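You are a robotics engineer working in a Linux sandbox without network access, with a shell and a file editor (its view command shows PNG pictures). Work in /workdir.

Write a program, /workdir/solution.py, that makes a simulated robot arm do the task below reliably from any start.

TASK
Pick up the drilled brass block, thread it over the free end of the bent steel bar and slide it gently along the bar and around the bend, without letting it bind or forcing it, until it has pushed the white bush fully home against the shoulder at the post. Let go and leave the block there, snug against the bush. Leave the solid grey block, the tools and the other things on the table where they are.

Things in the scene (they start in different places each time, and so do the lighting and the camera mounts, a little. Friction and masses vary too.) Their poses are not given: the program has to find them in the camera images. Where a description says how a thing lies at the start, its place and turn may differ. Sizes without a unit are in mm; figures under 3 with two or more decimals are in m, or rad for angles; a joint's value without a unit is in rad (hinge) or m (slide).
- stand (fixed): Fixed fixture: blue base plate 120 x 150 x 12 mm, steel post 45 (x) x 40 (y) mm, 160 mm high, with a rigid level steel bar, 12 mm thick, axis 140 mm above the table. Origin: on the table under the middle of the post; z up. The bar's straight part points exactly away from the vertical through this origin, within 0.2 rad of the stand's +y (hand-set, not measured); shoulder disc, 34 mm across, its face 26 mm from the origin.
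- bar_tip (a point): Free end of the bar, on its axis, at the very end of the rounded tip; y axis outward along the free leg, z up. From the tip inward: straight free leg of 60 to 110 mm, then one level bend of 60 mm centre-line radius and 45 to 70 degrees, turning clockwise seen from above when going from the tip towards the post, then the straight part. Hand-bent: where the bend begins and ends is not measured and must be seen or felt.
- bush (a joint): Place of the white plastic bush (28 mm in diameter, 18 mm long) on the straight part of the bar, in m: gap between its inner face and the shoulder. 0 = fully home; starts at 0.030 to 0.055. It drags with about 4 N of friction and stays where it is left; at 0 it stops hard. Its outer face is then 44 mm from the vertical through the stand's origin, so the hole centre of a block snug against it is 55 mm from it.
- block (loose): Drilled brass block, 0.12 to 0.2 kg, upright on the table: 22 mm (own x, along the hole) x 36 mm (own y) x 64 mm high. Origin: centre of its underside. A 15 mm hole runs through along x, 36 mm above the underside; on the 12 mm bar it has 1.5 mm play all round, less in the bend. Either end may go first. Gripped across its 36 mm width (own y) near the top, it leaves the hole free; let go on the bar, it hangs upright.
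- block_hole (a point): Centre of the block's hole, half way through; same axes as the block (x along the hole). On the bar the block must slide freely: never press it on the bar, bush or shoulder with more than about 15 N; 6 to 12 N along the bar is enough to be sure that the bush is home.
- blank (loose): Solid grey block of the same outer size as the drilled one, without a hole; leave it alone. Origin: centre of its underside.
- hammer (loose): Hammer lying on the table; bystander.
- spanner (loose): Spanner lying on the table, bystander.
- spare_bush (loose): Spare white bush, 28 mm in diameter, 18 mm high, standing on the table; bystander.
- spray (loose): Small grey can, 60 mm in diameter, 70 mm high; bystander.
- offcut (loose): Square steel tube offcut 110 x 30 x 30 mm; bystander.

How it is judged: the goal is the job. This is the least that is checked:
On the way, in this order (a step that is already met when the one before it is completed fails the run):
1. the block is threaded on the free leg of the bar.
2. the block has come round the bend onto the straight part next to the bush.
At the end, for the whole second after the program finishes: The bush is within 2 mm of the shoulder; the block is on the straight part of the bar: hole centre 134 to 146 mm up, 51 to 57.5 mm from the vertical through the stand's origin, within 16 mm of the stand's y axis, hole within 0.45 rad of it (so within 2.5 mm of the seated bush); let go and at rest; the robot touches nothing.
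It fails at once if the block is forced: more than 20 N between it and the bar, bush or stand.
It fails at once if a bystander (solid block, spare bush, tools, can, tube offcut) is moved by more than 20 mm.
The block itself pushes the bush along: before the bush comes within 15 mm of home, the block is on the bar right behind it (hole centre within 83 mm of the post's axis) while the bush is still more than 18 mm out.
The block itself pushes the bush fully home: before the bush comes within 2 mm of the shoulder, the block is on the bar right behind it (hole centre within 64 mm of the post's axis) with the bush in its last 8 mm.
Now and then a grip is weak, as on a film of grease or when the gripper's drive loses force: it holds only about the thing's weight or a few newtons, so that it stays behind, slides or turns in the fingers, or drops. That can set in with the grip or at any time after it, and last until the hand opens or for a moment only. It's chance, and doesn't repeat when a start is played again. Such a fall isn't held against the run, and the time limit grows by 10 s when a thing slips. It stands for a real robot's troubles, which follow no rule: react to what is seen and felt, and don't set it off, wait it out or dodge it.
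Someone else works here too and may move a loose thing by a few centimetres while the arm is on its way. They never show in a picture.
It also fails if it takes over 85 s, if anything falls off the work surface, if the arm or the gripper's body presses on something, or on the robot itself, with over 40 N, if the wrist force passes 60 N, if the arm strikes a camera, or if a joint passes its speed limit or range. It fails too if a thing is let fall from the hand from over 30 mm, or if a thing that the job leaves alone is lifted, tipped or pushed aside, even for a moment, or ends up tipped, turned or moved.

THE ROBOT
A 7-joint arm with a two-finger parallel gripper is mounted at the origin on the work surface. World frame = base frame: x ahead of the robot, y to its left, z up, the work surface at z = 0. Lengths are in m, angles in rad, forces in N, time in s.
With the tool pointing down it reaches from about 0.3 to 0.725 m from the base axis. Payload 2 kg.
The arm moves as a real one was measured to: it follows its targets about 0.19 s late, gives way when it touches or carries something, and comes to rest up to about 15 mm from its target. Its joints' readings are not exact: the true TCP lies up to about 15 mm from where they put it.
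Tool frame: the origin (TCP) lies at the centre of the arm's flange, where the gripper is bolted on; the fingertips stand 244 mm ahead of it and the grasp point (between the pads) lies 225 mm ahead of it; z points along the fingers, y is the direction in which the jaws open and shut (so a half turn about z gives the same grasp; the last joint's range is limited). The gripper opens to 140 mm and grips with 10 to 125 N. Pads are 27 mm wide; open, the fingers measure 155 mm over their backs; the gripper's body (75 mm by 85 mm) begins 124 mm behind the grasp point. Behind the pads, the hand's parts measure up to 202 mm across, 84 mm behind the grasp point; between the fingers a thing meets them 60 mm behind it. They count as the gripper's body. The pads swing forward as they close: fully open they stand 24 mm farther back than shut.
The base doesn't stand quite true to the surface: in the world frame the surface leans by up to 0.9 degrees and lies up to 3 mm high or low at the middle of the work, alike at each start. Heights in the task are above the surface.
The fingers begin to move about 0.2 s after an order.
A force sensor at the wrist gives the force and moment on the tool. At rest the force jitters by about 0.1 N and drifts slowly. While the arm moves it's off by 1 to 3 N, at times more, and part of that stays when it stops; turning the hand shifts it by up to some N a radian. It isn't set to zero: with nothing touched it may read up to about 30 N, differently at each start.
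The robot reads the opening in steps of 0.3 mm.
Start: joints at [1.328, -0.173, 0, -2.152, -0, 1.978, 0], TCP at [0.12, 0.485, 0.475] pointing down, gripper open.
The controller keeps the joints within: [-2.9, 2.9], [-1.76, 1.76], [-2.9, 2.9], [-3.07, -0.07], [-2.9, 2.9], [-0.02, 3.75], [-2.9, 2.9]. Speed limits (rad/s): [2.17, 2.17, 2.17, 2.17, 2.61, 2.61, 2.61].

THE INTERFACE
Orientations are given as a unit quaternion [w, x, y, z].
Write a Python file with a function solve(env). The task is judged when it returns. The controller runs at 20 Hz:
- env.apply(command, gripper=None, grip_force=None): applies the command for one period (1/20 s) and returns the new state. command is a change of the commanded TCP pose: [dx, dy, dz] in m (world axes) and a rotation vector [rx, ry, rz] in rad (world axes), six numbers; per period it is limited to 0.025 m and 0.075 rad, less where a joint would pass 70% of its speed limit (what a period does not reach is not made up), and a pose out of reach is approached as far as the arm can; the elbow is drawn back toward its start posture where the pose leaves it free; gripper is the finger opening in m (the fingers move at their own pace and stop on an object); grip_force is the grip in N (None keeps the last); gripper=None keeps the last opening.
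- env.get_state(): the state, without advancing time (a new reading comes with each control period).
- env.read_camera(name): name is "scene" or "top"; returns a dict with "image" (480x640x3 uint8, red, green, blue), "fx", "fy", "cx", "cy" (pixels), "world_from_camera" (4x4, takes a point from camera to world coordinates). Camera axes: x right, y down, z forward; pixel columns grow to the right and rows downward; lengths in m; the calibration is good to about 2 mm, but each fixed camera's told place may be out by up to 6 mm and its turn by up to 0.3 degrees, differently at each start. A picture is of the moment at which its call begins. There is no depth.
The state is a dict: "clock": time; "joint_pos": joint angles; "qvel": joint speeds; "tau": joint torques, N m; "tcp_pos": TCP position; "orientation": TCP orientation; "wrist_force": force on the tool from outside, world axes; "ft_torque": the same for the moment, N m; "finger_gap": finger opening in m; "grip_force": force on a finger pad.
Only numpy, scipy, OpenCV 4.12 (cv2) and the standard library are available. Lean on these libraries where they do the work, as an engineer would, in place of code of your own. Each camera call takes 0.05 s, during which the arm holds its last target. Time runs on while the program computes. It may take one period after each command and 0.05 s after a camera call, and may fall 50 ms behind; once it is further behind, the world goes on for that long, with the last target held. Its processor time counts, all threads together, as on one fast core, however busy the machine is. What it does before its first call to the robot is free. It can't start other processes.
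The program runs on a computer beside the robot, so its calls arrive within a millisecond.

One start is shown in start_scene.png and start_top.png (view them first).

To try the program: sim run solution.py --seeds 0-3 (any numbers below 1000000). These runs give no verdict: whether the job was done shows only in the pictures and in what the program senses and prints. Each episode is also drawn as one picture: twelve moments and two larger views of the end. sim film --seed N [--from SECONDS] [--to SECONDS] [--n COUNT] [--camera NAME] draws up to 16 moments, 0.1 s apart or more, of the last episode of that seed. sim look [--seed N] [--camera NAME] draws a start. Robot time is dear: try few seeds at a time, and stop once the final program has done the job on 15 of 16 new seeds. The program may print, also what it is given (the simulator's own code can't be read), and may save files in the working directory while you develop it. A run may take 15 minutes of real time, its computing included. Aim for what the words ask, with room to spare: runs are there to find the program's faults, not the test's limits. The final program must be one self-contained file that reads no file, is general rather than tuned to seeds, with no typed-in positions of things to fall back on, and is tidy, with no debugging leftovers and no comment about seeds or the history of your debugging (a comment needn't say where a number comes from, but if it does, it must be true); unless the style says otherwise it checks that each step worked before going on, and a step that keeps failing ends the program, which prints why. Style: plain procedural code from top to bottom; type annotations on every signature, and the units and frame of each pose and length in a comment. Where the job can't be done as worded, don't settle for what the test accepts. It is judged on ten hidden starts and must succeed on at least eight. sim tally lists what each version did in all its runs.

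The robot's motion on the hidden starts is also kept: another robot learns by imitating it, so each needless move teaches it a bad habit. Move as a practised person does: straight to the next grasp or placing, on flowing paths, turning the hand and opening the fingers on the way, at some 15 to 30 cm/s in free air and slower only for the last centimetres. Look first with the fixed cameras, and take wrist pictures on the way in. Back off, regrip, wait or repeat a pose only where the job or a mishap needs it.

View /workdir/start_scene.png

View /workdir/start_top.png

```bash
cd /workdir; ls -la; sim --help; sim run --help; sim look --help; sim film --help; nproc; python3 -c "import matplotlib; print(matplotlib.__version__)"; python3 -V
```

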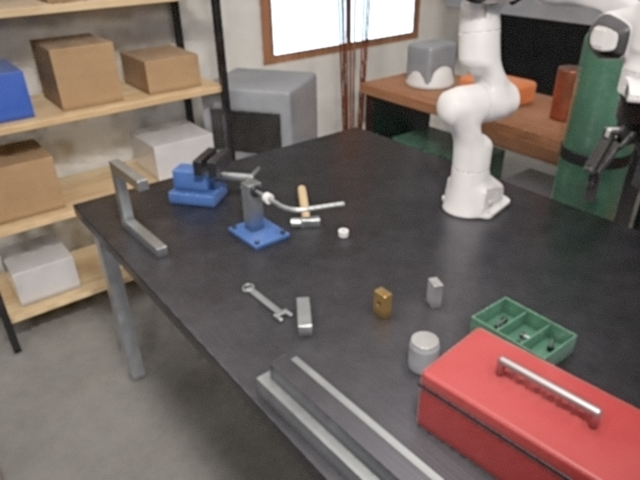

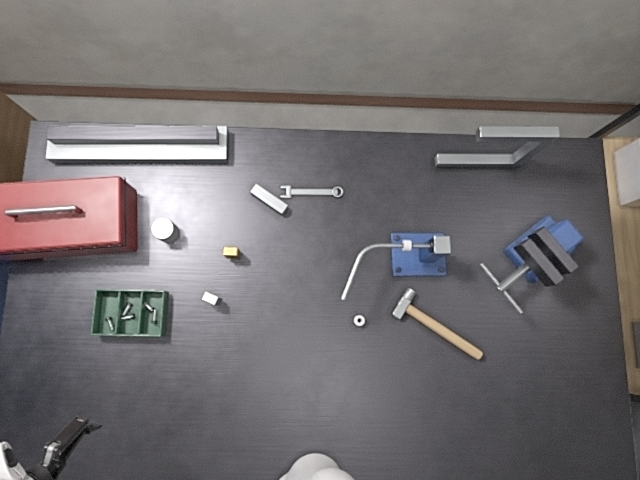

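```text
total 792
drwxr-xr-x  3 agent agent   4096 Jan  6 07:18 .
drwxr-xr-x 23 root  root    4096 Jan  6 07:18 ..
drwxr-xr-x  2 agent agent   4096 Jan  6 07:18 pics
-rw-r--r--  1 agent agent 396730 Jan  1  1970 start_scene.png
-rw-r--r--  1 agent agent 398814 Jan  1  1970 start_top.png
usage: sim [-h] {run,look,film,tally} ...

positional arguments:
  {run,look,film,tally}

options:
  -h, --help            show this help message and exit
usage: sim run [-h] [--seeds SEEDS] [--film] program

positional arguments:
  program

options:
  -h, --help     show this help message and exit
  --seeds SEEDS
  --film
usage: sim look [-h] [--seed SEED] [--camera CAMERA]

options:
  -h, --help       show this help message and exit
  --seed SEED
  --camera CAMERA
usage: sim film [-h] [--seed SEED] [--from START] [--to STOP] [--n N]
                [--camera CAMERA]

options:
  -h, --help       show this help message and exit
  --seed SEED
  --from START
  --to STOP
  --n N
  --camera CAMERA
4
Python 3.13.15
Traceback (most recent call last):
  File "<string>", line 1, in <module>
    import matplotlib; print(matplotlib.__version__)
    ^^^^^^^^^^^^^^^^^
ModuleNotFoundError: No module named 'matplotlib'
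```

```bash
cd /workdir; mkdir -p data; cat > probe.py <<'E'
import numpy as np, pickle, time, os
def solve(env):
    s=env.get_state()
    d={'s':s,'scene':[env.read_camera('scene') for _ in range(3)],'top':[env.read_camera('top') for _ in range(3)]}
    n=len([f for f in os.listdir('data') if f.startswith('p')])
    key=int(abs(s['wrist_force'][0])*1e5)
    pickle.dump(d,open(f'data/p{key}.pkl','wb'))
    print(key,s)
    for c in ('scene','top'):
        print({k:v for k,v in d[c][0].items() if k!='image'})
E
time sim run probe.py --seeds 0-3; ls data pics; sim look --seed 1; sim tally
```

```text
seed 0: ran (1.6 s)
  peaks (forces smoothed over 0.04 s; joint_speed as a share of its limit): {'wrist_N': 0.05, 'joint_speed': 0.0}
  printed:
    728175 {'clock': 0.0, 'joint_pos': array([ 1.32798205e+00, -1.74253112e-01, -3.29469662e-04, -2.15097959e+00,
           -2.12247085e-07,  1.97857022e+00,  6.10972582e-06]), 'qvel': array([-0.00226921, -0.00109599, -0.00210249, -0.00079449,  0.000644  ,
            0.00355189,  0.00017785]), 'tau': array([ -0.13859228, -25.30390088,  -0.31565186,  23.65036962,
             0.64745051,   2.46613253,  -0.03977277]), 'tcp_pos': array([0.12039112, 0.48532406, 0.47587852]), 'orientation': array([-5.90418111e-04,  7.87640493e-01,  6.16134404e-01,  7.08560616e-04]), 'wrist_force': array([  7.28175408,  13.97139114, -23.40053946]), 'ft_torque': array([ 0.3692494 , -0.46031802, -0.16171227]), 'grip_force': 0.0, 'finger_gap': 0.139988}
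    {'fx': 563.8602864892944, 'fy': 563.8602864892944, 'cx': 319.00766592302807, 'cy': 250.15436254089434, 'world_from_camera': array([[-0.81193494,  0.28802449, -0.50774358,  1.31430347],
           [ 0.58353396,  0.42401495, -0.69260338,  1.01293958],
           [ 0.01580414, -0.85863451, -0.51234462,  0.81702906],
           [ 0.        ,  0.        ,  0.        ,  1.        ]])}
    {'fx': 449.7952759607876, 'fy': 449.7952759607876, 'cx': 312.8656578586384, 'cy': 243.200723422433, 'world_from_camera': array([[-0.02563768, -0.97902295,  0.20213057,  0.38630496],
           [-0.99964536,  0.02656402,  0.00187109,  0.02053626],
           [-0.00720124, -0.20201092, -0.9793568 ,  1.22519663],
           [ 0.        ,  0.        ,  0.        ,  1.        ]])}
seed 1: ran (1.6 s)
  peaks (forces smoothed over 0.04 s; joint_speed as a share of its limit): {'wrist_N': 0.05, 'joint_speed': 0.0}
  printed:
    207390 {'clock': 0.0, 'joint_pos': array([ 1.32798592e+00, -1.74249560e-01, -3.34876103e-04, -2.15098345e+00,
            8.82880819e-07,  1.97858048e+00, -1.55290939e-06]), 'qvel': array([-0.00193789, -0.00025456,  0.00222019,  0.00116557,  0.00092841,
            0.0018321 ,  0.00082696]), 'tau': array([ -0.13532355, -25.27957845,  -0.30395917,  23.67932276,
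             0.66911663,   2.47547405,  -0.0401536 ]), 'tcp_pos': array([0.1203921 , 0.48532475, 0.47587582]), 'orientation': array([-5.92055210e-04,  7.87638711e-01,  6.16136679e-01,  7.09084364e-04]), 'wrist_force': array([  2.07390215, -13.33654651,  -6.03460995]), 'ft_torque': array([-0.15558734,  0.03132952, -0.13817714]), 'grip_force': 0.0, 'finger_gap': 0.139988}
    {'fx': 563.8602864892944, 'fy': 563.8602864892944, 'cx': 319.00766592302807, 'cy': 250.15436254089434, 'world_from_camera': array([[-0.80306428,  0.29022278, -0.52044067,  1.31689541],
           [ 0.59573413,  0.41114833, -0.68996949,  0.99172157],
           [ 0.01373344, -0.86413413, -0.50307415,  0.77853181],
           [ 0.        ,  0.        ,  0.        ,  1.        ]])}
    {'fx': 449.7952759607876, 'fy': 449.7952759607876, 'cx': 312.8656578586384, 'cy': 243.200723422433, 'world_from_camera': array([[-0.04021735, -0.97688584,  0.20994432,  0.36890971],
           [-0.9990862 ,  0.04235794,  0.00570759,  0.03100118],
           [-0.01446847, -0.20952293, -0.97769668,  1.24640108],
           [ 0.        ,  0.        ,  0.        ,  1.        ]])}
seed 2: ran (1.6 s)
  peaks (forces smoothed over 0.04 s; joint_speed as a share of its limit): {'wrist_N': 0.05, 'joint_speed': 0.0}
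  printed:
    54465 {'clock': 0.0, 'joint_pos': array([ 1.32799114e+00, -1.74249427e-01, -3.32382749e-04, -2.15097995e+00,
           -3.33490579e-06,  1.97858359e+00,  1.03069756e-06]), 'qvel': array([ 0.00140887,  0.00064943,  0.00113172, -0.00244626,  0.00064872,
            0.00067603,  0.0001266 ]), 'tau': array([ -0.13903106, -25.30190368,  -0.34031098,  23.65010432,
             0.6541139 ,   2.46778326,  -0.06608133]), 'tcp_pos': array([0.12038881, 0.48532658, 0.47587768]), 'orientation': array([-5.92357904e-04,  7.87636626e-01,  6.16139339e-01,  7.12957793e-04]), 'wrist_force': array([ -0.54465375,  -5.06790326, -20.08629097]), 'ft_torque': array([ 0.14069957,  0.29345162, -0.07909047]), 'grip_force': 0.0, 'finger_gap': 0.139988}
    {'fx': 563.8602864892944, 'fy': 563.8602864892944, 'cx': 319.00766592302807, 'cy': 250.15436254089434, 'world_from_camera': array([[-0.80610945,  0.30881384, -0.50479854,  1.33353701],
           [ 0.59156358,  0.39818919, -0.70106911,  1.01916916],
           [-0.01549452, -0.86375886, -0.5036671 ,  0.80272884],
           [ 0.        ,  0.        ,  0.        ,  1.        ]])}
    {'fx': 449.7952759607876, 'fy': 449.7952759607876, 'cx': 312.8656578586384, 'cy': 243.200723422433, 'world_from_camera': array([[-0.10523861, -0.97299353,  0.20544687,  0.38036701],
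           [-0.99444465,  0.10341671, -0.01961669,  0.04792938],
           [-0.00215973, -0.20636997, -0.97847165,  1.25173678],
           [ 0.        ,  0.        ,  0.        ,  1.        ]])}
seed 3: ran (1.6 s)
  peaks (forces smoothed over 0.04 s; joint_speed as a share of its limit): {'wrist_N': 0.05, 'joint_speed': 0.0}
  printed:
    659980 {'clock': 0.0, 'joint_pos': array([ 1.32798738e+00, -1.74250125e-01, -3.36254802e-04, -2.15098039e+00,
            6.10054485e-06,  1.97857843e+00,  2.25314007e-06]), 'qvel': array([ 0.0002262 ,  0.00109659, -0.0006732 , -0.00191873, -0.00044897,
           -0.00126627, -0.00016886]), 'tau': array([ -0.11433745, -25.29151716,  -0.3276125 ,  23.62789179,
             0.65348156,   2.48190061,  -0.0350774 ]), 'tcp_pos': array([0.12039182, 0.48532508, 0.47587737]), 'orientation': array([-5.94524261e-04,  7.87640488e-01,  6.16134406e-01,  7.08155093e-04]), 'wrist_force': array([ 6.59980705e+00, -2.07527664e-03,  6.64118088e-01]), 'ft_torque': array([ 0.00265588, -0.09049325, -0.05296076]), 'grip_force': 0.0, 'finger_gap': 0.139988}
    {'fx': 563.8602864892944, 'fy': 563.8602864892944, 'cx': 319.00766592302807, 'cy': 250.15436254089434, 'world_from_camera': array([[-8.07801142e-01,  2.98472964e-01, -5.08302277e-01,
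             1.33276733e+00],
           [ 5.89455099e-01,  4.08969764e-01, -6.96625020e-01,
             1.00372212e+00],
           [-4.34724790e-05, -8.62355856e-01, -5.06302653e-01,
             8.03929120e-01],
           [ 0.00000000e+00,  0.00000000e+00,  0.00000000e+00,
             1.00000000e+00]])}
    {'fx': 449.7952759607876, 'fy': 449.7952759607876, 'cx': 312.8656578586384, 'cy': 243.200723422433, 'world_from_camera': array([[ 0.02300518, -0.9841883 ,  0.17562501,  0.3934011 ],
           [-0.99967133, -0.02065803,  0.01518136,  0.03112688],
           [-0.01131325, -0.17591653, -0.98434008,  1.25249323],
           [ 0.        ,  0.        ,  0.        ,  1.        ]])}
4 run
data:
p207390.pkl
p54465.pkl
p659980.pkl
p728175.pkl

pics:
picture: /workdir/pics/look_1.png
version 1, probe.py: 4 runs, on seeds 0-3; peak wrist force 0 N, highest fall 0 mm, largest shift of a thing to be left alone 0 mm
The program as it stands hasn't run.

real	0m6.725s
user	0m0.030s
sys	0m0.008s
```

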